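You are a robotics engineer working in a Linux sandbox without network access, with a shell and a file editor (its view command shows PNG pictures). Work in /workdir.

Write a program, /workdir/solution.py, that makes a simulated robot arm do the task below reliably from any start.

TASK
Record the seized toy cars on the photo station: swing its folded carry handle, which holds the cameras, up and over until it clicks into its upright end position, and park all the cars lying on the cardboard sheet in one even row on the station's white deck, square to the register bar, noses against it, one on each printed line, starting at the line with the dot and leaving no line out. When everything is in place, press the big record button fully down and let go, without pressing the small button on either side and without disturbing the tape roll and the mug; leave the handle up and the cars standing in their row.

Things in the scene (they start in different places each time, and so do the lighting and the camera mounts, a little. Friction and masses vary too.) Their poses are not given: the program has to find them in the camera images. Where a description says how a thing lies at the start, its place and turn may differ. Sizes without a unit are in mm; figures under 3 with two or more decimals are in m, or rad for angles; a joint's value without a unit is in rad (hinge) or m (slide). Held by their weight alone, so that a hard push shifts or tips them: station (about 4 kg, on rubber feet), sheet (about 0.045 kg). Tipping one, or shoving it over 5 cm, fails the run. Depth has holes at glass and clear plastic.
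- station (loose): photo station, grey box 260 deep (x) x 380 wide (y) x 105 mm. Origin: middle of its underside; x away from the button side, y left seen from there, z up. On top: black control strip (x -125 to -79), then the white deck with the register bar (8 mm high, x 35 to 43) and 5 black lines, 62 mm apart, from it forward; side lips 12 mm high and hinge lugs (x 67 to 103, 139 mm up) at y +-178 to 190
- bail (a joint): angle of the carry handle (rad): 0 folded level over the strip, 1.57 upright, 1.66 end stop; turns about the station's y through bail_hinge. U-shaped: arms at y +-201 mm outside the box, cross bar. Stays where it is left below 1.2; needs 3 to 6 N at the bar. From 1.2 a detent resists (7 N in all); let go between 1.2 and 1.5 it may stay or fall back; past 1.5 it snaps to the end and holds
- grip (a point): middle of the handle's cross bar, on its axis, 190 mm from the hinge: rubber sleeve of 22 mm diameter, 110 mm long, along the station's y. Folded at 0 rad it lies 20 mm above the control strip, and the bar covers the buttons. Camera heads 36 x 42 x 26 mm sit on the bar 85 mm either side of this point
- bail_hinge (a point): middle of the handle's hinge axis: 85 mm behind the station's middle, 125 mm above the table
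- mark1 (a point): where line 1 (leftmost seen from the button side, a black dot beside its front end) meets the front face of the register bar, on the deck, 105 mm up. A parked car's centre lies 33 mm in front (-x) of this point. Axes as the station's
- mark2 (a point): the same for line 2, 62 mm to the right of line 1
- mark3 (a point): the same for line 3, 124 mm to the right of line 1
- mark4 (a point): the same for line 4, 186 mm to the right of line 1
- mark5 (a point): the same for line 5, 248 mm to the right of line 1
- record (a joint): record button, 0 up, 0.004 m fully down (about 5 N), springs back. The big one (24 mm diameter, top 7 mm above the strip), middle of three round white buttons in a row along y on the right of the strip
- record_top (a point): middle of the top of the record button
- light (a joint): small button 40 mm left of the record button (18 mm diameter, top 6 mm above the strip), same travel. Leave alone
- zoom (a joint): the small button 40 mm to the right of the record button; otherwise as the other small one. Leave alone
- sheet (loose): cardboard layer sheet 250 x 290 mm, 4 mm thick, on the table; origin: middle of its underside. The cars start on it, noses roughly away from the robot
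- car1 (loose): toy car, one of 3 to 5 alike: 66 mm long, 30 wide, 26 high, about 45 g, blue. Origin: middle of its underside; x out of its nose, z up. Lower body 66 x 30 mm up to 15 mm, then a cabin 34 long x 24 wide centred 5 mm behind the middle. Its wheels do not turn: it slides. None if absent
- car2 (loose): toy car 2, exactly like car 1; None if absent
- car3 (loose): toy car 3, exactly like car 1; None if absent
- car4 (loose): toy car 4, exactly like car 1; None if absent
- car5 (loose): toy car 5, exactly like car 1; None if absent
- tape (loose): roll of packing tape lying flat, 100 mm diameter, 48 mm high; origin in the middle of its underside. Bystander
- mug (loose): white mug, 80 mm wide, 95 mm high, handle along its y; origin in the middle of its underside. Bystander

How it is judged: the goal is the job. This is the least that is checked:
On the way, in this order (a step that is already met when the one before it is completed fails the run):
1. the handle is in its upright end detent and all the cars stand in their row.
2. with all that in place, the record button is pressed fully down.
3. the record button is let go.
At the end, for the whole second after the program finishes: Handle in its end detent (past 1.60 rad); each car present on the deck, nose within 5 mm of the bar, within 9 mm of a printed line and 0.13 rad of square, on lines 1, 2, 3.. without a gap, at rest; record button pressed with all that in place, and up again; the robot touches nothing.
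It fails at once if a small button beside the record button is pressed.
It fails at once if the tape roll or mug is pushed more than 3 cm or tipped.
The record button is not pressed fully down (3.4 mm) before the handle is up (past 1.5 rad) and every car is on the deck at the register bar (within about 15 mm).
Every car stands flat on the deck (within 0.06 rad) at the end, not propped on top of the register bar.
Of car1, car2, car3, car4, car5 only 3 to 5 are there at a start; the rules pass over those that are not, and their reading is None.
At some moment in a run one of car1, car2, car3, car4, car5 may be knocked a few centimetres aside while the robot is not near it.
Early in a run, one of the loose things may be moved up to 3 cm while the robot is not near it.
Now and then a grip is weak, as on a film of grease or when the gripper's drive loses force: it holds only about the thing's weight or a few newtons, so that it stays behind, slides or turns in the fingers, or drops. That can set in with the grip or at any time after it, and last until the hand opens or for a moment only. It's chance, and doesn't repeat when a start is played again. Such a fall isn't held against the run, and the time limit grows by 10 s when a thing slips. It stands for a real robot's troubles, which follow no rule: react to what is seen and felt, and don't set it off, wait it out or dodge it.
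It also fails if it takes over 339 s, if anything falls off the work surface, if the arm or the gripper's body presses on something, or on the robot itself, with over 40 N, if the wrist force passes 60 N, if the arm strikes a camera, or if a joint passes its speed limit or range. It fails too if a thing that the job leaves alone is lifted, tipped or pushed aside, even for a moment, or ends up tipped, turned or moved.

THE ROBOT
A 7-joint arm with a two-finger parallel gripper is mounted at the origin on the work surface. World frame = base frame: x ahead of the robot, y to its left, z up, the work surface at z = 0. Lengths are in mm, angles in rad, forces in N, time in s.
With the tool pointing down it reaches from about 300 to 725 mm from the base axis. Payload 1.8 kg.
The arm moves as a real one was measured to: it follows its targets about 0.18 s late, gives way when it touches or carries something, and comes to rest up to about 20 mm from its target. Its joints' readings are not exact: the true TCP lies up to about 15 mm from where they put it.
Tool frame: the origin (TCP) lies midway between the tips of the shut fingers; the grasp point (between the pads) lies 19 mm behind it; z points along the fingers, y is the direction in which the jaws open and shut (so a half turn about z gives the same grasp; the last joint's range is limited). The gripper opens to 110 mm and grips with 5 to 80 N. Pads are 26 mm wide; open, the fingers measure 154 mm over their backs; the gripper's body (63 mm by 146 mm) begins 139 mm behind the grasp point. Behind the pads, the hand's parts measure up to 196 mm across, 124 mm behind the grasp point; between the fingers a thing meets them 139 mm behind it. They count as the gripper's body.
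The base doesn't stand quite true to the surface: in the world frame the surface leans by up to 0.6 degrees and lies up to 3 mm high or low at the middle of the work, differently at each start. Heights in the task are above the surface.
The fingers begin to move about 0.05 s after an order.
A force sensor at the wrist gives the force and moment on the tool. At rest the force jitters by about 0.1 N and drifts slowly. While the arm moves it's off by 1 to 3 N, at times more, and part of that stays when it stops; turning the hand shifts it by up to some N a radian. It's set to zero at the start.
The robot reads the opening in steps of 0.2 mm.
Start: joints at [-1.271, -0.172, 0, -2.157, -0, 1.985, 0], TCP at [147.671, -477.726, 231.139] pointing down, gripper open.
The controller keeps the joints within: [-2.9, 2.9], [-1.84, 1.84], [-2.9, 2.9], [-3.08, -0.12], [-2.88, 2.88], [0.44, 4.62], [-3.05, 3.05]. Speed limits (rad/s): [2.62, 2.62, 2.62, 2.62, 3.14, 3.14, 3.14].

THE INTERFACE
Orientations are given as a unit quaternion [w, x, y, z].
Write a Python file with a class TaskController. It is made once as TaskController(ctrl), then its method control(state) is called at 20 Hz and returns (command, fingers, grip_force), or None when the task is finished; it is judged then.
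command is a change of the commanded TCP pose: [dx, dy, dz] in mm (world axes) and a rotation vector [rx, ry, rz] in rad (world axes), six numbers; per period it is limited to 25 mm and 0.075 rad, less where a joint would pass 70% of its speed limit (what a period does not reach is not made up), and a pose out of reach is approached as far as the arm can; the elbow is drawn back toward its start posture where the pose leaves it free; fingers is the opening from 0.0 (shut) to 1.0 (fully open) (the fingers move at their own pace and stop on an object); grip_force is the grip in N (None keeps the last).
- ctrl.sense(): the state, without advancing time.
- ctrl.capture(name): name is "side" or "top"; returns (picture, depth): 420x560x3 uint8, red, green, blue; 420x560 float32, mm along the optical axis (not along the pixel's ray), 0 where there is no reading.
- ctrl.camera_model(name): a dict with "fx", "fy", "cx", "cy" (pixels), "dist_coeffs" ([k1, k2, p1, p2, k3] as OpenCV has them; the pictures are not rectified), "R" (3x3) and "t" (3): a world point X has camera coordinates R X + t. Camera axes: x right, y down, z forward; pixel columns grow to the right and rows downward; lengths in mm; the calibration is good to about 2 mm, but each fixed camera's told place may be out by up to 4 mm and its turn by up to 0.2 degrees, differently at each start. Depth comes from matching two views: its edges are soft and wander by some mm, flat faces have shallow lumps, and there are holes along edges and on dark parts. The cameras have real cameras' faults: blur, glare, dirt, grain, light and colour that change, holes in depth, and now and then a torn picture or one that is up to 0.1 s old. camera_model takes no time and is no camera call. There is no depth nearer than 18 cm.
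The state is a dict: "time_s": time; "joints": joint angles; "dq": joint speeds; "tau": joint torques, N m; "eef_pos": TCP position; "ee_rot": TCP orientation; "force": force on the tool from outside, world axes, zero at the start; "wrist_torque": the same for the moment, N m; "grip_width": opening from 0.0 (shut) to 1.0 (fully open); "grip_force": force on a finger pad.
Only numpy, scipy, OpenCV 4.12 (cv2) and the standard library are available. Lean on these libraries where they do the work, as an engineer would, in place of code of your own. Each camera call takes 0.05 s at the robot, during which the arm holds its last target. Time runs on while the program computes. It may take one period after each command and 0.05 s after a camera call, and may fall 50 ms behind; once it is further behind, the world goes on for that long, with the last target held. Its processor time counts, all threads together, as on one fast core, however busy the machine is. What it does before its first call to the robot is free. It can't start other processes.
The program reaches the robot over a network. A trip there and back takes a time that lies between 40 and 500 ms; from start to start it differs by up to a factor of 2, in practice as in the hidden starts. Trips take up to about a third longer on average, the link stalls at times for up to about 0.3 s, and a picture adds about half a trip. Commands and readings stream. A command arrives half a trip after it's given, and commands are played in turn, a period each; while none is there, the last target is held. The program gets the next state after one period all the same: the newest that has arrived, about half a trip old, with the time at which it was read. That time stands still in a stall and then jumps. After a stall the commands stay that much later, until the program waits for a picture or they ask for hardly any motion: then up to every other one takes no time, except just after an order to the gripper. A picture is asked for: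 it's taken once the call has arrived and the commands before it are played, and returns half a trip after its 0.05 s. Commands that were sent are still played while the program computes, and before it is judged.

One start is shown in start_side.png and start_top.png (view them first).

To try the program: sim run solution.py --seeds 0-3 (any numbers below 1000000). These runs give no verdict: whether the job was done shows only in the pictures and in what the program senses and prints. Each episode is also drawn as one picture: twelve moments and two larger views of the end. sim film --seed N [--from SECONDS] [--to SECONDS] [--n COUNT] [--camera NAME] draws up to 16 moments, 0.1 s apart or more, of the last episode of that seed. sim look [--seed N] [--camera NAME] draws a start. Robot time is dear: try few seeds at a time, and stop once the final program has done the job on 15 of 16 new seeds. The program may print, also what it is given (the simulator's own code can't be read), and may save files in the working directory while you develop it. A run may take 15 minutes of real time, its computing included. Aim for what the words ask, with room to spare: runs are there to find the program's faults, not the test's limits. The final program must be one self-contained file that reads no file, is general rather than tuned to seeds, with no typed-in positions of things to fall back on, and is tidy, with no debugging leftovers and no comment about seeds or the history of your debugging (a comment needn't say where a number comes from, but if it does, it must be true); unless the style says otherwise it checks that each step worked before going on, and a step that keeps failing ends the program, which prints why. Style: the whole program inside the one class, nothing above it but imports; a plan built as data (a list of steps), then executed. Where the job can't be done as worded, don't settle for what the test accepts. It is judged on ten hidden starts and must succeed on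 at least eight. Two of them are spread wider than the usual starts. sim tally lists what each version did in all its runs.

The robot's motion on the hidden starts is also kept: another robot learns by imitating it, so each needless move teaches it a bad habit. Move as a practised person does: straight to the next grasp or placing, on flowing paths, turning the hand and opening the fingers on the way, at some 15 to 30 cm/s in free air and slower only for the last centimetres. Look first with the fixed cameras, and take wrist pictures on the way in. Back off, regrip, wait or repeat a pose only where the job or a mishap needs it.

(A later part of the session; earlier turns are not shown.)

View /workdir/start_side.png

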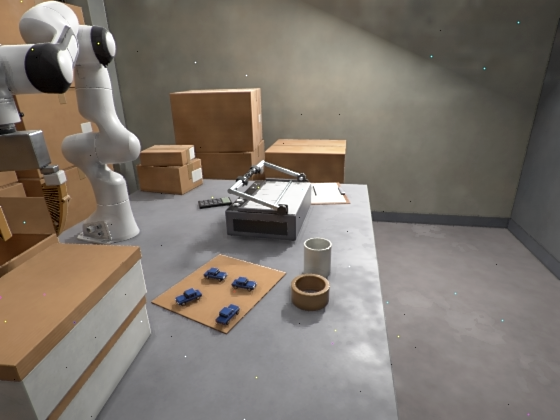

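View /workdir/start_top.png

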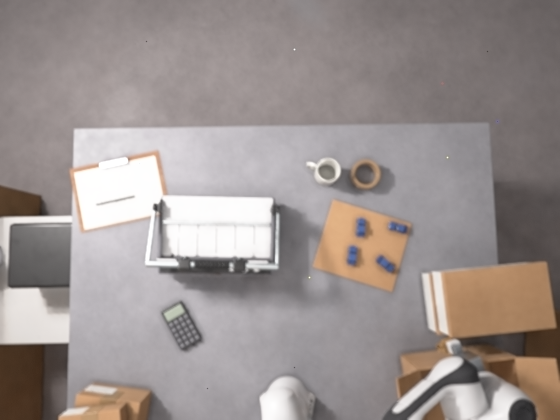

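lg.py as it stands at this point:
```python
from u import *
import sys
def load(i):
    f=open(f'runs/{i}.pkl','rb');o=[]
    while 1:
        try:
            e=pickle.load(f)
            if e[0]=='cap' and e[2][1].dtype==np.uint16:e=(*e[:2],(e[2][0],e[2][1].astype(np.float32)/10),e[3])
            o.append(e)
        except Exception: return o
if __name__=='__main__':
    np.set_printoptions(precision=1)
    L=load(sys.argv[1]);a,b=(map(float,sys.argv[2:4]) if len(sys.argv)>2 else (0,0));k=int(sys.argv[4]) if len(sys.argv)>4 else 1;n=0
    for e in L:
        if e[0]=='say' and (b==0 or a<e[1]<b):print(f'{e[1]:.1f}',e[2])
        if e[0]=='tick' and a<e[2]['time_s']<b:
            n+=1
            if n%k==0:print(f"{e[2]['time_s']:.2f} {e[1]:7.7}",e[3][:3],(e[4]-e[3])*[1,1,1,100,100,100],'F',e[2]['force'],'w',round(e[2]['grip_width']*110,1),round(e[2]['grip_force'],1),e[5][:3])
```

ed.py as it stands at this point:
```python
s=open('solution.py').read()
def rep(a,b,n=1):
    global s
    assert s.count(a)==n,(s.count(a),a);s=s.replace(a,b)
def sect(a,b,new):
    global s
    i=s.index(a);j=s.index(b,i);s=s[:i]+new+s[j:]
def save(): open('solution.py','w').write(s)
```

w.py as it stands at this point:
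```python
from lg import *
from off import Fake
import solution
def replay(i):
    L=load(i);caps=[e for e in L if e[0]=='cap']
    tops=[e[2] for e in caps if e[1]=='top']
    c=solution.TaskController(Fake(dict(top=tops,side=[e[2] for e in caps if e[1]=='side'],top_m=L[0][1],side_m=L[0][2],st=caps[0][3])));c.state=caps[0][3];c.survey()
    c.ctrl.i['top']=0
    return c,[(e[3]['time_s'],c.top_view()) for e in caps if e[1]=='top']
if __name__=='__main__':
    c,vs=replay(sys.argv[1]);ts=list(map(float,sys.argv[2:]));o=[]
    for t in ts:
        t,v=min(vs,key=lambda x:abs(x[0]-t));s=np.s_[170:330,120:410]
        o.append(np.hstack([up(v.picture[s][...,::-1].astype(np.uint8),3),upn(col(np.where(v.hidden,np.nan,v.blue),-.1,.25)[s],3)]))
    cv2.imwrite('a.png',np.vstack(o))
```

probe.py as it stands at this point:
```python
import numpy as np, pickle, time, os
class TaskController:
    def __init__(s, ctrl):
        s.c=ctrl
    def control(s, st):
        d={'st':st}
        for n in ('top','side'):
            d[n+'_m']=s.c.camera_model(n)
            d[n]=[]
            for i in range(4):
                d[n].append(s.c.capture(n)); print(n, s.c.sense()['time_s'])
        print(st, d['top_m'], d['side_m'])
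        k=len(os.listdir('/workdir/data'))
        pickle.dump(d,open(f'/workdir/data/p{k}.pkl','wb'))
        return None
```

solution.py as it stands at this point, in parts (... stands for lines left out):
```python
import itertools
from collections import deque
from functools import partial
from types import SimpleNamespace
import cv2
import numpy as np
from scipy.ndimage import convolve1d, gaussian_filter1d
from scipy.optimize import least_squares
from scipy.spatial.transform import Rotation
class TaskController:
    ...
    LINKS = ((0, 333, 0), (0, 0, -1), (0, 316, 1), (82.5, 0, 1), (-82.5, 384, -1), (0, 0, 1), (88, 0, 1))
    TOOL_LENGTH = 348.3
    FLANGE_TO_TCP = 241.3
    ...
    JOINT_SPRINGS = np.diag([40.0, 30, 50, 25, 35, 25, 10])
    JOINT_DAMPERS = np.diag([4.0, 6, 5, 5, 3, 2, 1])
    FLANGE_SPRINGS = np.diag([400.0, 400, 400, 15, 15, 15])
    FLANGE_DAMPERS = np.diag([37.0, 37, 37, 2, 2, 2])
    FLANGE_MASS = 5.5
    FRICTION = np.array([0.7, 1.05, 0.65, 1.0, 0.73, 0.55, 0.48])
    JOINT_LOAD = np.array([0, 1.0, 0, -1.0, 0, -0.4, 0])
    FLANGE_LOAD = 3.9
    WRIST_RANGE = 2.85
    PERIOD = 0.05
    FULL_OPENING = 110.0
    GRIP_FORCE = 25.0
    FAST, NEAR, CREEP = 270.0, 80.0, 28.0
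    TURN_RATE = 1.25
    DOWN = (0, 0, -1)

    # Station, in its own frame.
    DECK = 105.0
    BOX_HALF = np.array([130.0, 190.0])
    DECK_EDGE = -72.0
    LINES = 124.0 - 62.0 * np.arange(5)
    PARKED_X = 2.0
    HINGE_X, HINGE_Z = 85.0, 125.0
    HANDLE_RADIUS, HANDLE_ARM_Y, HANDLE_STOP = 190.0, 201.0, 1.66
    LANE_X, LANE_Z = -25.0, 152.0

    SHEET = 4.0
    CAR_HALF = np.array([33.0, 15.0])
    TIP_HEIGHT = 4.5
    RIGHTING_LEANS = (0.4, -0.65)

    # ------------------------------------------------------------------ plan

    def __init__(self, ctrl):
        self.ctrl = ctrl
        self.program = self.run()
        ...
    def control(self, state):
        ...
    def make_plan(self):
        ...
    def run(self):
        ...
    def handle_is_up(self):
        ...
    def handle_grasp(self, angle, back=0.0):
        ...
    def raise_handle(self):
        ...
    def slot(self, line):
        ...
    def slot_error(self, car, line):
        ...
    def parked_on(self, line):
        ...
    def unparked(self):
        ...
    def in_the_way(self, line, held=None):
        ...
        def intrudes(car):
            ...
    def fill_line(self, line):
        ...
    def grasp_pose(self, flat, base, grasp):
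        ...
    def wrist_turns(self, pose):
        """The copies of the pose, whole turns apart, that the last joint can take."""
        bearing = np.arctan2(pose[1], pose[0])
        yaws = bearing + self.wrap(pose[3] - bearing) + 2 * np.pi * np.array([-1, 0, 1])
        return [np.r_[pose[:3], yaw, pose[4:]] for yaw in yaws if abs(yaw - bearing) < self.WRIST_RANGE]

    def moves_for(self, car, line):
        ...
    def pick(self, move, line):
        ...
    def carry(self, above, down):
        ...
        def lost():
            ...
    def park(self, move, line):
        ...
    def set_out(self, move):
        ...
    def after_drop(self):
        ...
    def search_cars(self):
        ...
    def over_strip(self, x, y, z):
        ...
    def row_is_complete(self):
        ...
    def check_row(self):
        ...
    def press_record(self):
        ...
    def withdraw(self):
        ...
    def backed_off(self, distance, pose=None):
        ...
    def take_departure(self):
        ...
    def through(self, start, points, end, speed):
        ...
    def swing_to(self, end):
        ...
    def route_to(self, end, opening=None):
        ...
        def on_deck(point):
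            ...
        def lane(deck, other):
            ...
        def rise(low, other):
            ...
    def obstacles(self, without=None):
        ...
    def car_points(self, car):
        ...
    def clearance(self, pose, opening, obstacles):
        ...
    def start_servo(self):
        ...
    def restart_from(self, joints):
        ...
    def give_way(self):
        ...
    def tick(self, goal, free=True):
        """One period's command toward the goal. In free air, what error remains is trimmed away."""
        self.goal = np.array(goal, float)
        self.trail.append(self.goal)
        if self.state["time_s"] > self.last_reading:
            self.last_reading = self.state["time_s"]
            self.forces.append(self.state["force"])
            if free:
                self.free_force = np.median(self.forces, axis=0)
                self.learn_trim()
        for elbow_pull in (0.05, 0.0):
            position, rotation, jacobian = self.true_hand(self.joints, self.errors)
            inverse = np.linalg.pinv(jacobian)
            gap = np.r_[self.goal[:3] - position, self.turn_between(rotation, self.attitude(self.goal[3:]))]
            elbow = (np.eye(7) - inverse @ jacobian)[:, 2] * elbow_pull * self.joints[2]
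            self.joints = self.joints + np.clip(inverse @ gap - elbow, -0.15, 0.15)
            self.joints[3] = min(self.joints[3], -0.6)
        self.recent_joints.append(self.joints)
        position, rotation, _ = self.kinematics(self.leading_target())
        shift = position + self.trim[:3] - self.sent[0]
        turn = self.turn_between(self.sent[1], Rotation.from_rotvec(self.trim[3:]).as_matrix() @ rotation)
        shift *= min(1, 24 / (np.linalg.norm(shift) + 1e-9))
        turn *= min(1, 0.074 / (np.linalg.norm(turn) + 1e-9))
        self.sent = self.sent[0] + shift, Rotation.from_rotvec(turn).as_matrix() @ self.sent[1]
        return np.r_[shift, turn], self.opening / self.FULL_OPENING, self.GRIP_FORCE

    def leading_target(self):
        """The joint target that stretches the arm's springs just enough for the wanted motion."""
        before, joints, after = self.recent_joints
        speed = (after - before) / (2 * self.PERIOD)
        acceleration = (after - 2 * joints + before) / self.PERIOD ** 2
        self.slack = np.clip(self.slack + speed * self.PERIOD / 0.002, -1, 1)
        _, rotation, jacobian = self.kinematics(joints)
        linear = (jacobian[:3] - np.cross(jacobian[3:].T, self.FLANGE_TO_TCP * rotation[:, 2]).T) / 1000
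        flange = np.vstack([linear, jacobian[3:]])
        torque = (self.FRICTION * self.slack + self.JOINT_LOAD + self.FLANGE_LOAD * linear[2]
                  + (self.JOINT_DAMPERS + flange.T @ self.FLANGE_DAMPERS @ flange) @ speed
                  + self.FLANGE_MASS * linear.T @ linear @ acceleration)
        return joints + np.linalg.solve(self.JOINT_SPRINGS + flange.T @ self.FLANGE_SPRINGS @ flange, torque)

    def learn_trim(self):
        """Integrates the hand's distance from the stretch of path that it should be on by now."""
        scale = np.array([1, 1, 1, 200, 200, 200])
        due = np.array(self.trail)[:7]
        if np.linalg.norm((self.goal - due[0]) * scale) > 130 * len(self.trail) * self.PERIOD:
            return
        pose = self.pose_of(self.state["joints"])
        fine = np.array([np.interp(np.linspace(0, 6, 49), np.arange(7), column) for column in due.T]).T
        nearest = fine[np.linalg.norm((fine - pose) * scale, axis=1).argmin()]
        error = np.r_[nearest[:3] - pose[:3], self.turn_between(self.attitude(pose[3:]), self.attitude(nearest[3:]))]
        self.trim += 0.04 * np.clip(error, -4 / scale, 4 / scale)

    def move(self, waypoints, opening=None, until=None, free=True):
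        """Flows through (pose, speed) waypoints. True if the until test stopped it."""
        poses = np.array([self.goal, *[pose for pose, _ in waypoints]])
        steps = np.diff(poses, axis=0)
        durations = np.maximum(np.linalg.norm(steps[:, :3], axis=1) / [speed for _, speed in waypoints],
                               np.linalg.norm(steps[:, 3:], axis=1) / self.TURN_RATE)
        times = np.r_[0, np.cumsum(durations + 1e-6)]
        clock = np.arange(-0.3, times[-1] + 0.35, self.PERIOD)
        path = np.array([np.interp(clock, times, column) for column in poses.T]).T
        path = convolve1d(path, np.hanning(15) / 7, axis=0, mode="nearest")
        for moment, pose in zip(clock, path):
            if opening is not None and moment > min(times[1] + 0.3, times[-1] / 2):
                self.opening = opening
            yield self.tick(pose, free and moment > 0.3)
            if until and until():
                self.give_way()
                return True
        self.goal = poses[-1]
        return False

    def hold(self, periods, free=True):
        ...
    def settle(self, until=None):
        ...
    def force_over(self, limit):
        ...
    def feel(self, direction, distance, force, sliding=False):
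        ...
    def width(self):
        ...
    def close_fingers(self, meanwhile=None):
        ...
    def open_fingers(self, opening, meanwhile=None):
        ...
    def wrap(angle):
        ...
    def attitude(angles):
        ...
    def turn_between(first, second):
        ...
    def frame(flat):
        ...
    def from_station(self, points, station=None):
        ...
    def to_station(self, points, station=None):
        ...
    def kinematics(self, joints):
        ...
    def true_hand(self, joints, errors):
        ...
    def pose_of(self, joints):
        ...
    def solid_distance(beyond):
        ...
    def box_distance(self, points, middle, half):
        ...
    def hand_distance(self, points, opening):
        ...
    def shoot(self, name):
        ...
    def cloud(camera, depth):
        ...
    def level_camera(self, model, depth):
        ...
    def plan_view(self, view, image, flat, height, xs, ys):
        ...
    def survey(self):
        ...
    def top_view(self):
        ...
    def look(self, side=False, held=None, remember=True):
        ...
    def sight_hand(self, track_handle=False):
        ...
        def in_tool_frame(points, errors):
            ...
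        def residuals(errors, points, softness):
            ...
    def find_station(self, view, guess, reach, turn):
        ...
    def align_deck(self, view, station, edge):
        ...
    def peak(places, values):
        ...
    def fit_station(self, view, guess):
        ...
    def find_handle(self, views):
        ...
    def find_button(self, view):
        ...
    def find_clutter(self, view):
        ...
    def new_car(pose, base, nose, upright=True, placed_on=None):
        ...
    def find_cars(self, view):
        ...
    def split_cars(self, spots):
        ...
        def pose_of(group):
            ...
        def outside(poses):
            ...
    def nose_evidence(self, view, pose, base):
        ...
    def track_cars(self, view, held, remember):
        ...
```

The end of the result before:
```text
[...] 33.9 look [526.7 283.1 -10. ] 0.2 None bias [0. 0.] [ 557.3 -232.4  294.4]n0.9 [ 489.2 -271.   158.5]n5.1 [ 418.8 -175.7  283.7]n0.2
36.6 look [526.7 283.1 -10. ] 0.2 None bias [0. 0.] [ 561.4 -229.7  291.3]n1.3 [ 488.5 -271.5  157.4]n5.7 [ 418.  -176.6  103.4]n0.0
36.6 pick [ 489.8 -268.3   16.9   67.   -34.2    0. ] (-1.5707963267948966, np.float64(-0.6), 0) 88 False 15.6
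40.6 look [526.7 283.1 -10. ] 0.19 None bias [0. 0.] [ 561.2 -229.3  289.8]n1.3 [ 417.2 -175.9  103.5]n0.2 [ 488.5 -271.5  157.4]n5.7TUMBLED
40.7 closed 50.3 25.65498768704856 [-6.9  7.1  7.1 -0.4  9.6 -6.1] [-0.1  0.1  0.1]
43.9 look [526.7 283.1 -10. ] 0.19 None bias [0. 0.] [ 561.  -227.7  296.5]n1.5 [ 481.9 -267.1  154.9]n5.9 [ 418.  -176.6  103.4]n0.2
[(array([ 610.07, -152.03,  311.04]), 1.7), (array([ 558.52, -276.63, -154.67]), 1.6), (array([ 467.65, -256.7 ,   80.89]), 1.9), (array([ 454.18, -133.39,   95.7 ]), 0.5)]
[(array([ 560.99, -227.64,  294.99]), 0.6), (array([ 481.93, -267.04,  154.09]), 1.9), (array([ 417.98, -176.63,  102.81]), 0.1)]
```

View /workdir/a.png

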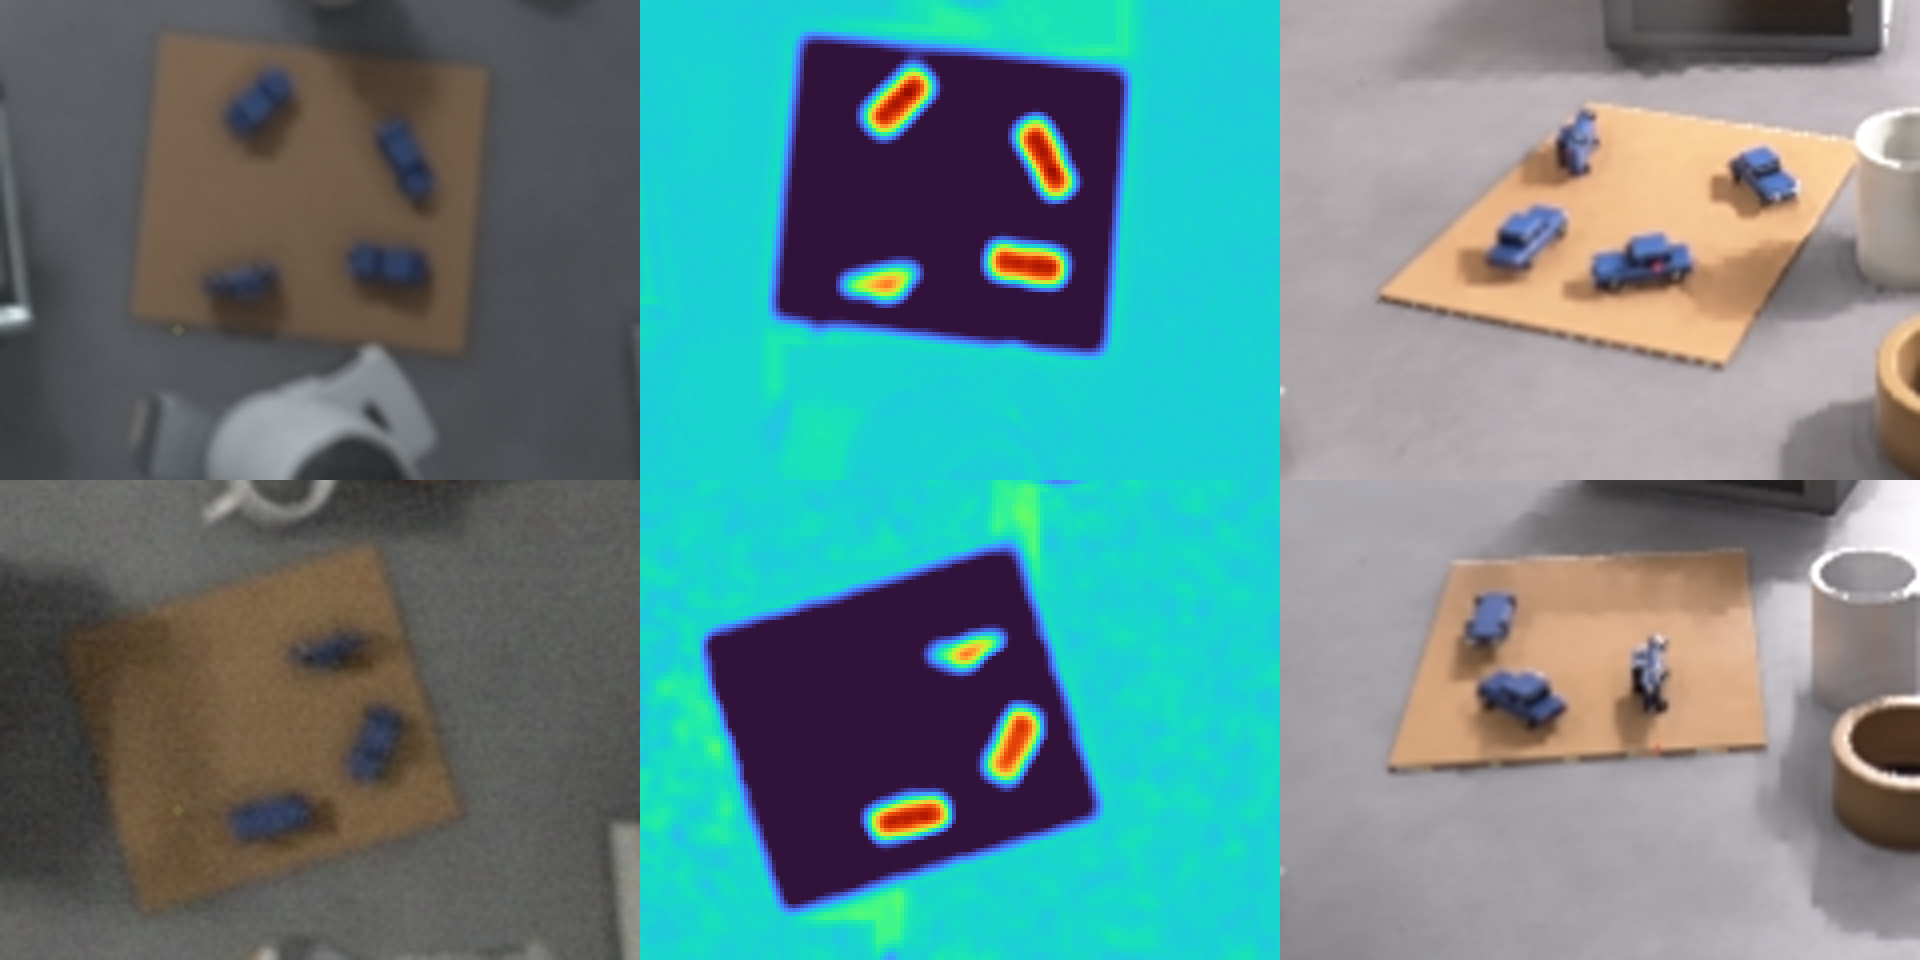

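```bash
cd /workdir; python3 - <<'E'
from lg import *
for e in [e for e in load(66484) if e[0]=='tick' and (e[2]['time_s']>21.9 or 14.8<e[2]['time_s']<19)][::3]:
    print(round(e[2]['time_s'],1),e[3],(e[4]-e[3])[:3].round(),e[2]['joints'],e[2]['dq'].round(1))
E
```

```text
14.8 [ 493.93 -150.17   16.93   -0.26    0.6     0.  ] [-1. -1.  6.] [-0.31  0.79  0.02 -1.34 -0.04  1.54 -0.03] [ 0. -0. -0. -0.  0. -0.  0.]
15.0 [ 495.15 -150.5    18.79   -0.26    0.6     0.  ] [-3. -1.  4.] [-0.31  0.79  0.02 -1.34 -0.04  1.54 -0.03] [ 0.  0. -0.  0.  0. -0.  0.]
15.1 [ 500.27 -151.87   26.84   -0.26    0.6     0.  ] [-8.  0. -4.] [-0.31  0.79  0.02 -1.34 -0.04  1.54 -0.03] [ 0.  0. -0.  0.  0.  0. -0.]
15.3 [ 507.56 -153.7    42.68   -0.25    0.57    0.  ] [-13.   2. -18.] [-0.31  0.79  0.02 -1.33 -0.04  1.54 -0.03] [ 0.   0.  -0.   0.2  0.  -0.1  0. ]
15.4 [ 510.75 -154.09   63.41   -0.22    0.48    0.  ] [-10.   1. -30.] [-0.31  0.8   0.02 -1.29 -0.04  1.51 -0.03] [ 0.   0.  -0.   0.3 -0.  -0.2  0. ]
15.6 [ 508.16 -152.61   86.02   -0.16    0.33    0.  ] [ -0.  -2. -38.] [-0.3   0.77  0.02 -1.29 -0.04  1.51 -0.03] [ 0.1 -0.4 -0.  -0.4 -0.   0.2 -0. ]
15.7 [ 502.87 -150.16  108.32   -0.09    0.15    0.  ] [ 12.  -4. -43.] [-0.29  0.66  0.02 -1.42 -0.05  1.61 -0.05] [ 0.1 -1.1  0.  -1.2 -0.1  1.  -0.1]
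15.9 [ 493.94 -146.06  124.41   -0.02   -0.02    0.  ] [ 50. -16. -21.] [-0.29  0.47  0.02 -1.61 -0.06  1.8  -0.08] [ 0.  -1.4 -0.  -1.2 -0.1  1.5 -0.3]
16.0 [ 481.86 -140.51  126.19    0.05   -0.19    0.  ] [ 96. -30.  42.] [-0.29  0.24  0.02 -1.79 -0.06  2.02 -0.14] [-0.  -1.6  0.  -1.3 -0.   1.4 -0.4]
16.2 [ 471.48 -135.74  112.64    0.12   -0.37    0.  ] [119. -38. 120.] [-0.29  0.01  0.01 -2.   -0.05  2.24 -0.22] [-0.  -1.4 -0.1 -1.4  0.3  1.5 -0.7]
16.3 [ 464.89 -132.72   91.53    0.19   -0.54    0.  ] [120. -40. 168.] [-0.29 -0.17 -0.01 -2.23  0.03  2.47 -0.36] [ 0.1 -1.  -0.3 -1.7  0.7  1.7 -1.2]
16.5 [ 460.54 -130.72   71.18    0.24   -0.67    0.  ] [ 98. -34. 150.] [-0.22 -0.26 -0.1  -2.49  0.19  2.74 -0.59] [ 0.9 -0.3 -1.  -1.8  1.5  1.7 -1.9]
16.6 [ 458.42 -129.75   55.08    0.27   -0.74    0.  ] [ 36. -17.  68.] [-0.01 -0.27 -0.31 -2.75  0.43  2.96 -0.89] [ 1.7  0.1 -1.7 -1.2  1.5  1.2 -1.9]
16.8 [ 457.99 -129.55   42.66    0.27   -0.75    0.  ] [  6. -11.  39.] [ 0.25 -0.26 -0.57 -2.84  0.61  3.09 -1.12] [ 1.8 -0.1 -1.7 -0.1  1.   0.6 -1.2]
16.9 [ 457.98 -129.54   33.81    0.27   -0.75    0.  ] [ 8. -6. 40.] [ 0.52 -0.29 -0.82 -2.84  0.71  3.15 -1.25] [ 1.5 -0.2 -1.5 -0.   0.4  0.2 -0.6]
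17.1 [ 457.98 -129.54   29.72    0.27   -0.75    0.  ] [ 6.  2. 33.] [ 0.7  -0.31 -1.01 -2.84  0.74  3.18 -1.3 ] [ 0.9 -0.1 -1.  -0.   0.1  0.2 -0.2]
17.2 [ 457.98 -129.54   28.98    0.27   -0.75    0.  ] [ 4.  2. 25.] [ 0.8  -0.32 -1.12 -2.84  0.74  3.21 -1.32] [ 0.5 -0.1 -0.6 -0.  -0.   0.2 -0.1]
17.4 [ 457.98 -129.54   28.97    0.27   -0.75    0.  ] [ 3.  2. 22.] [ 0.85 -0.34 -1.17 -2.85  0.74  3.22 -1.33] [ 0.1 -0.1 -0.2 -0.   0.   0.1 -0.1]
17.5 [ 457.98 -129.54   28.97    0.27   -0.75    0.  ] [ 2.  3. 22.] [ 0.85 -0.36 -1.19 -2.85  0.74  3.22 -1.34] [ 0.  -0.1 -0.1 -0.   0.  -0.  -0. ]
17.7 [ 457.98 -129.54   28.97    0.27   -0.75    0.  ] [ 1.  4. 22.] [ 0.85 -0.37 -1.2  -2.86  0.74  3.22 -1.34] [-0.  -0.1 -0.1 -0.  -0.  -0.  -0. ]
17.8 [ 457.98 -129.54   28.97    0.27   -0.75    0.  ] [ 1.  4. 22.] [ 0.85 -0.38 -1.2  -2.86  0.73  3.22 -1.34] [-0.  -0.1 -0.1 -0.  -0.1 -0.  -0. ]
18.0 [ 457.98 -129.54   28.97    0.27   -0.75    0.  ] [ 0.  4. 22.] [ 0.85 -0.39 -1.21 -2.86  0.72  3.22 -1.34] [ 0.  -0.  -0.1 -0.  -0.1 -0.   0. ]
18.1 [ 457.98 -129.54   28.97    0.27   -0.75    0.  ] [ 0.  3. 22.] [ 0.86 -0.39 -1.22 -2.86  0.72  3.22 -1.34] [ 0.  -0.  -0.1 -0.  -0.1 -0.   0. ]
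18.3 [ 457.98 -129.54   26.17    0.27   -0.75    0.  ] [-0.  3. 25.] [ 0.86 -0.4  -1.23 -2.86  0.71  3.22 -1.34] [ 0.  -0.  -0.1 -0.  -0.1 -0.   0. ]
18.4 [ 457.98 -129.54   21.97    0.27   -0.75    0.  ] [-0.  3. 28.] [ 0.86 -0.41 -1.25 -2.86  0.7   3.22 -1.34] [ 0.1 -0.  -0.2  0.  -0.1  0.   0. ]
18.6 [ 457.98 -129.54   17.77    0.27   -0.75    0.  ] [ 0.  2. 29.] [ 0.91 -0.42 -1.3  -2.86  0.67  3.24 -1.34] [ 0.4 -0.1 -0.4 -0.  -0.1  0.2 -0. ]
18.7 [ 457.98 -129.54   13.57    0.27   -0.75    0.  ] [ 1.  2. 29.] [ 0.96 -0.43 -1.35 -2.86  0.66  3.27 -1.34] [ 0.3 -0.1 -0.3 -0.  -0.1  0.1 -0. ]
18.9 [ 457.98 -129.54    9.37    0.27   -0.75    0.  ] [ 1.  3. 29.] [ 0.99 -0.44 -1.39 -2.86  0.65  3.28 -1.34] [ 0.2 -0.1 -0.3 -0.  -0.1  0.1 -0. ]
22.2 [322.99 -89.18 289.95  -0.27   0.     0.  ] [ 22.   4. -12.] [-0.36 -0.57  0.04 -2.38  0.08  1.79 -0.1 ] [-0.  0. -0. -0.  0.  0. -0.]
22.4 [325.53 -91.33 287.63  -0.28   0.01   0.  ] [ 20.   6. -10.] [-0.36 -0.57  0.04 -2.38  0.08  1.79 -0.1 ] [-0.  0. -0.  0. -0.  0. -0.]
22.5 [ 336.46 -100.6   277.68   -0.32    0.03    0.  ] [ 9. 15. -0.] [-0.36 -0.57  0.04 -2.38  0.08  1.79 -0.1 ] [ 0. -0.  0.  0. -0.  0.  0.]
22.7 [ 357.1  -118.11  258.88   -0.39    0.08    0.  ] [-9. 30. 17.] [-0.36 -0.57  0.04 -2.38  0.08  1.8  -0.09] [ 0.   0.2 -0.   0.  -0.   0.1  0.1]
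22.8 [ 382.12 -139.33  236.1    -0.48    0.14    0.  ] [-24.  41.  31.] [-0.37 -0.51  0.03 -2.35  0.07  1.82 -0.06] [-0.1  0.7 -0.1  0.3 -0.   0.1  0.3]
23.0 [ 407.49 -160.84  212.99   -0.57    0.2     0.  ] [-28.  45.  38.] [-0.38 -0.37  0.01 -2.27  0.07  1.83 -0.01] [-0.1  1.1 -0.1  0.7 -0.   0.   0.4]
23.1 [ 432.86 -182.36  189.89   -0.65    0.26    0.  ] [-25.  41.  38.] [-0.4  -0.19 -0.   -2.15  0.07  1.83  0.04] [-0.1  1.3 -0.1  0.9 -0.   0.   0.3]
23.3 [ 458.22 -203.86  166.76   -0.74    0.33    0.  ] [-25.  36.  34.] [-0.42 -0.01 -0.02 -2.01  0.08  1.81  0.09] [-0.1  1.2 -0.1  1.   0.2 -0.3  0.3]
23.4 [ 483.32 -225.15  143.2    -0.83    0.39    0.  ] [-24.  40.  33.] [-0.44  0.17 -0.04 -1.85  0.13  1.76  0.13] [-0.2  1.2 -0.1  1.1  0.3 -0.4  0.3]
23.6 [ 507.83 -245.94  118.62   -0.92    0.45    0.  ] [-22.  41.  34.] [-0.47  0.35 -0.04 -1.67  0.17  1.7   0.17] [-0.2  1.2 -0.   1.3  0.3 -0.5  0.3]
23.7 [ 531.59 -266.05   93.2    -1.01    0.51    0.  ] [-25.  42.  35.] [-0.51  0.53 -0.05 -1.47  0.21  1.61  0.22] [-0.3  1.2  0.   1.3  0.3 -0.7  0.4]
23.9 [ 551.61 -282.5    69.59   -1.08    0.56    0.  ] [-41.  50.  21.] [-0.55  0.72 -0.05 -1.28  0.26  1.51  0.27] [-0.2  1.3  0.   1.2  0.3 -0.7  0.4]
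24.0 [ 562.19 -289.6    51.63   -1.13    0.59    0.  ] [-58.  57.  -8.] [-0.58  0.92 -0.04 -1.1   0.29  1.41  0.32] [-0.2  1.3  0.1  1.2  0.2 -0.7  0.3]
24.2 [ 563.25 -287.27   39.4    -1.14    0.6     0.  ] [-44.  49. -26.] [-0.61  1.07 -0.02 -0.91  0.31  1.36  0.36] [-0.2  0.7  0.3  1.3 -0.  -0.6  0.3]
24.3 [ 560.72 -281.45   29.56   -1.14    0.6     0.  ] [-30.  48.  15.] [-0.66  1.14  0.1  -0.72  0.24  1.24  0.43] [-0.2  0.3  0.8  1.1 -0.5 -1.1  0.5]
24.5 [ 558.5  -276.59   21.75   -1.14    0.6     0.  ] [-47.  61.  55.] [-0.66  1.14  0.16 -0.66  0.19  1.11  0.48] [ 0.  -0.1  0.1 -0.2 -0.2 -0.2  0. ]
24.6 [ 557.37 -274.11   17.77   -1.14    0.6     0.  ] [-60.  78.  56.] [-0.65  1.12  0.17 -0.74  0.18  1.1   0.48] [ 0.1 -0.1  0.1 -0.6 -0.1 -0.2 -0. ]
24.8 [ 557.12 -273.57   16.91   -1.14    0.6     0.  ] [-101.  120.   48.] [-0.62  1.12  0.18 -0.85  0.15  1.05  0.48] [ 0.3  0.   0.  -0.9 -0.2 -0.4 -0. ]
24.9 [ 557.12 -273.56   16.89   -1.14    0.6     0.  ] [-151.  172.   35.] [-0.56  1.13  0.19 -0.98  0.13  1.    0.48] [ 0.4  0.2  0.1 -0.9 -0.1 -0.3 -0. ]
25.1 [354.19 -48.09  39.36  -1.28   1.28  -0.7 ] [0. 0. 0.] [-0.5   1.16  0.2  -1.12  0.11  0.97  0.48] [ 0.4  0.2  0.  -0.8 -0.1  0.2  0. ]
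```

```bash
cd /workdir; python3 - <<'E'
from ed import *
import ed
rep("RIGHTING_LEANS = (0.4, -0.65)","RIGHTING_LEANS = (0.3, -0.58)")
rep("    TURN_RATE = 1.25\n","    TURN_RATE = 1.25\n    JOINT_RATES = np.array([1.1, 1.1, 1.1, 1.1, 1.2, 1.2, 1.6])\n")
rep('''        for elbow_pull in (0.05, 0.0):
            position, rotation, jacobian = self.true_hand(self.joints, self.errors)
            inverse = np.linalg.pinv(jacobian)
            gap = np.r_[self.goal[:3] - position, self.turn_between(rotation, self.attitude(self.goal[3:]))]
            elbow = (np.eye(7) - inverse @ jacobian)[:, 2] * elbow_pull * self.joints[2]
            self.joints = self.joints + np.clip(inverse @ gap - elbow, -0.15, 0.15)
            self.joints[3] = min(self.joints[3], -0.6)
        self.recent_joints''','''        self.joints = self.joints_for(self.goal, self.joints)
        self.recent_joints''')
rep('''    def leading_target''','''    def joints_for(self, pose, joints):
        """Joint readings for a pose near that of the given ones, the elbow drawn back as the robot does."""
        for elbow_pull in (0.05, 0.0):
            position, rotation, jacobian = self.true_hand(joints, self.errors)
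            inverse = np.linalg.pinv(jacobian)
            gap = np.r_[pose[:3] - position, self.turn_between(rotation, self.attitude(pose[3:]))]
            elbow = (np.eye(7) - inverse @ jacobian)[:, 2] * elbow_pull * joints[2]
            joints = joints + np.clip(inverse @ gap - elbow, -0.4, 0.4)
            joints[3] = min(joints[3], -0.6)
        return joints

    def leading_target''')
sect("        poses = np.array([self.goal, *[pose","        clock =",'''        poses, times, joints = [self.goal], [0.0], self.joints
        for end, speed in waypoints:
            distance, turn = np.linalg.norm((end - poses[-1]).reshape(2, 3), axis=1)
            pieces = int(max(distance / 45, turn / 0.25)) + 1
            for pose in np.linspace(poses[-1], end, pieces + 1)[1:]:
                before, joints = joints, self.joints_for(pose, joints)
                poses.append(pose)
                times.append(times[-1] + max(distance / pieces / speed, turn / pieces / self.TURN_RATE,
                                             *np.abs(joints - before) / self.JOINT_RATES, 1e-6))
        poses = np.array(poses)
''')
rep("moment > min(times[1] + 0.3, times[-1] / 2)","moment > min(0.7, times[-1] / 2)")
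rep("np.clip(error, -4 / scale, 4 / scale)","np.clip(error, -15 / scale, 15 / scale)")
rep('''        """The copies of the pose, whole turns apart, that the last joint can take."""
''','''        """The copies of the pose, whole turns apart, that the last joint can take; none if out of easy reach."""
        axis = self.attitude(pose[3:])[:, 2]
        arm = pose[:3] - self.TOOL_LENGTH * axis - (0, 0, self.LINKS[0][1])
        across = arm - axis * (arm @ axis)
        if not 310 < np.linalg.norm(arm - self.LINKS[6][0] * across / np.linalg.norm(across)) < 700:
            return []
''')
save()
E
cat > feat.py <<'E'
from w import *
def feats(c,v):
    out=[];orig=c.split_cars
    def sp(spots):
        P=orig(spots)
        if len(P)==1:
            L=c.to_station(np.c_[spots,np.zeros(len(spots))],P[0]);out.append((P[0],L))
        return P
    c.split_cars=sp;cars=c.find_cars(v);del c.split_cars;r=[]
    for p,L in out:
        car=min(cars,key=lambda x:np.linalg.norm(x.pose[:2]-p[:2]))
        pk=c.plan_view(v,v.blue,p,car.base+17,np.arange(-20,21,4.),np.arange(-4,5,4.)).mean()
        q=np.polyfit(L[:,0]/30,L[:,1],2)[0];w=np.c_[-np.sin(p[2]),np.cos(p[2])][0]*q
        r.append(f"[{p[0]:.0f},{p[1]:.0f} b{car.base:.0f} sd{L[:,0].std():.1f},{L[:,1].std():.1f} pk{pk:.2f} n{car.nose:.1f} roofx{-w[0]:.1f}]")
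    return ' '.join(r)
import shutil
for i,ts in (('66484',(0,22)),('35107',(0,12.2,14.8,23.3,25.8,33.9,36.6,43.9)),('../runs_a/26519',(0,48.5,64.5)),('../runs_a/66484',(61,)),('../runs_a/35107',(51,)),('../runs_a/41325',(0,55,))):
    c,vs=replay(i)
    for t in ts: t,v=min(vs,key=lambda x:abs(x[0]-t));print(i[-5:],round(t),feats(c,v))
for k in range(8):
    d=pickle.load(open(f'data/p{k}.pkl','rb'));c=solution.TaskController(Fake(d));c.state=d['st'];c.survey();print(k,feats(c,c.top_view()))
E
python3 feat.py
```

```text
66484 0 [610,-152 b4 sd15.4,6.6 pk0.22 n1.6 roofx-0.6] [558,-277 b4 sd16.8,6.1 pk0.22 n1.6 roofx-0.2] [498,-150 b4 sd16.2,6.7 pk0.21 n1.8 roofx-0.1] [468,-257 b4 sd15.8,6.4 pk0.21 n1.8 roofx-0.0]
66484 22 [610,-152 b4 sd15.4,6.6 pk0.22 n1.7 roofx-0.5] [559,-277 b4 sd16.8,6.2 pk0.22 n1.6 roofx0.1] [468,-257 b4 sd15.8,6.4 pk0.21 n1.9 roofx-0.0] [454,-133 b4 sd10.2,4.7 pk0.11 n0.5 roofx-5.2]
35107 0 [502,-185 b4 sd15.5,6.4 pk0.21 n1.6 roofx0.0] [487,-268 b4 sd15.1,6.2 pk0.20 n1.8 roofx-0.6] [463,-111 b4 sd15.5,6.6 pk0.21 n2.0 roofx0.1]
35107 12 [546,-119 b4 sd10.7,5.0 pk0.12 n0.7 roofx-1.8]
35107 15 [541,-118 b4 sd9.7,4.3 pk0.11 n0.3 roofx-2.6] [487,-268 b4 sd15.2,6.3 pk0.20 n2.1 roofx-0.3] [463,-112 b4 sd15.6,6.4 pk0.20 n2.3 roofx0.3]
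35107 23 [487,-268 b4 sd15.1,6.5 pk0.19 n1.5 roofx-0.5] [463,-111 b4 sd15.8,6.6 pk0.21 n2.0 roofx-0.0] [419,-173 b4 sd15.2,6.9 pk0.20 n0.6 roofx-0.6]
35107 26 [487,-268 b4 sd15.1,6.2 pk0.20 n1.7 roofx-0.6] [463,-111 b4 sd15.5,6.5 pk0.22 n2.0 roofx0.9] [419,-172 b4 sd16.1,6.1 pk0.21 n0.1 roofx-0.9]
35107 34 [557,-232 b4 sd8.9,4.7 pk0.09 n0.9 roofx-3.6]
35107 37 [561,-230 b4 sd9.3,4.2 pk0.10 n0.6 roofx-6.3] [488,-271 b4 sd15.4,6.6 pk0.19 n2.1 roofx-0.7] [418,-177 b4 sd16.1,6.1 pk0.20 n0.2 roofx0.5]
35107 44 [561,-228 b4 sd8.6,4.1 pk0.10 n0.6 roofx-5.4] [482,-267 b4 sd15.6,6.4 pk0.19 n1.9 roofx-0.6] [418,-177 b4 sd16.1,6.1 pk0.21 n0.1 roofx0.5]
26519 0 [581,-97 b4 sd16.5,6.0 pk0.20 n1.5 roofx-0.8] [580,-194 b4 sd15.8,6.1 pk0.19 n2.2 roofx-0.5] [470,-47 b4 sd15.6,6.2 pk0.19 n1.7 roofx0.0] [472,-143 b4 sd15.8,6.5 pk0.19 n1.8 roofx-0.2] [470,-264 b4 sd15.8,6.4 pk0.18 n1.7 roofx-0.0]
26519 49 [570,367 b105 sd16.8,7.0 pk0.12 n1.0 roofx-0.0] [398,-133 b4 sd16.5,6.7 pk0.19 n1.5 roofx0.1]
26519 64 [570,367 b105 sd17.0,7.0 pk0.13 n1.1 roofx-0.0] [563,310 b105 sd18.0,7.6 pk0.07 n0.6 roofx0.2] [556,243 b105 sd17.6,7.3 pk0.10 n0.8 roofx0.0] [549,184 b105 sd16.5,7.2 pk0.19 n1.5 roofx0.1] [542,127 b105 sd17.5,6.9 pk0.15 n1.1 roofx0.1]
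66484 61 [524,205 b105 sd16.5,6.8 pk0.13 n1.7 roofx0.0] [517,264 b105 sd16.7,6.7 pk0.14 n1.9 roofx-0.0] [510,326 b105 sd17.2,6.9 pk0.14 n1.8 roofx-0.0] [504,385 b105 sd16.7,7.1 pk0.14 n1.7 roofx-0.1]
35107 51 [542,409 b105 sd16.4,7.2 pk0.15 n1.9 roofx0.0] [535,344 b105 sd16.7,6.9 pk0.17 n1.6 roofx0.2] [529,283 b105 sd16.9,6.8 pk0.17 n1.9 roofx0.1]
41325 0 [613,-376 b4 sd16.2,6.8 pk0.22 n1.4 roofx1.2] [593,-258 b4 sd16.2,6.5 pk0.19 n2.1 roofx1.2] [513,-216 b4 sd15.9,6.7 pk0.19 n1.6 roofx-1.2] [510,-380 b4 sd16.2,6.6 pk0.21 n1.5 roofx-0.6]
41325 55 [557,384 b105 sd16.8,7.1 pk0.17 n1.4 roofx0.0] [557,325 b105 sd16.8,7.6 pk0.18 n1.7 roofx0.0] [559,264 b105 sd17.0,6.9 pk0.19 n1.4 roofx0.0] [560,203 b105 sd16.9,7.0 pk0.19 n1.3 roofx0.0]
0 [581,-97 b4 sd16.5,6.1 pk0.20 n1.5 roofx-0.3] [580,-194 b4 sd15.8,6.1 pk0.19 n2.2 roofx-0.5] [470,-48 b4 sd15.6,6.1 pk0.19 n1.7 roofx0.1] [472,-143 b4 sd15.8,6.5 pk0.19 n1.8 roofx-0.2] [470,-264 b4 sd15.8,6.4 pk0.18 n1.7 roofx-0.0]
1 [502,-185 b4 sd15.4,6.3 pk0.21 n1.5 roofx0.1] [487,-268 b4 sd15.5,6.5 pk0.19 n1.9 roofx-1.0] [462,-110 b4 sd15.7,6.5 pk0.20 n2.4 roofx-0.4]
2 [543,-183 b4 sd16.3,7.3 pk0.21 n1.8 roofx0.3] [533,-64 b4 sd15.9,6.4 pk0.17 n2.1 roofx0.2] [452,-192 b4 sd16.1,6.2 pk0.17 n1.9 roofx-0.6] [419,-87 b4 sd15.8,6.9 pk0.17 n2.1 roofx-0.1]
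3 [613,-376 b4 sd16.1,6.8 pk0.22 n1.4 roofx0.9] [593,-258 b4 sd16.4,6.5 pk0.19 n2.0 roofx0.8] [513,-216 b4 sd15.9,6.7 pk0.19 n1.6 roofx-1.2] [510,-380 b4 sd16.2,6.4 pk0.21 n1.5 roofx0.2]
4 [610,-152 b4 sd15.4,6.6 pk0.22 n1.7 roofx-0.6] [558,-277 b4 sd16.8,6.2 pk0.22 n1.6 roofx0.1] [498,-150 b4 sd16.1,6.7 pk0.21 n1.8 roofx-0.5] [468,-257 b4 sd15.9,6.3 pk0.21 n1.8 roofx0.4]
5 [582,-222 b4 sd15.6,6.4 pk0.19 n1.4 roofx-0.0] [559,-348 b4 sd15.7,6.4 pk0.21 n1.1 roofx-0.5] [502,-161 b4 sd16.0,6.5 pk0.19 n1.6 roofx-0.5] [455,-252 b4 sd16.2,6.5 pk0.21 n1.6 roofx0.2] [429,-319 b4 sd16.2,6.6 pk0.22 n1.3 roofx0.1]
6 [544,-202 b4 sd16.2,6.9 pk0.21 n1.8 roofx0.1] [498,-306 b4 sd16.6,6.2 pk0.20 n2.2 roofx0.4] [467,-144 b4 sd15.9,6.3 pk0.20 n1.9 roofx0.4]
7 [667,-222 b4 sd15.4,6.0 pk0.20 n2.0 roofx-0.6] [606,-381 b4 sd15.7,6.4 pk0.20 n1.5 roofx0.0] [556,-267 b4 sd16.2,5.7 pk0.17 n1.5 roofx-0.0] [499,-317 b4 sd15.9,6.2 pk0.18 n2.2 roofx-1.5]
```

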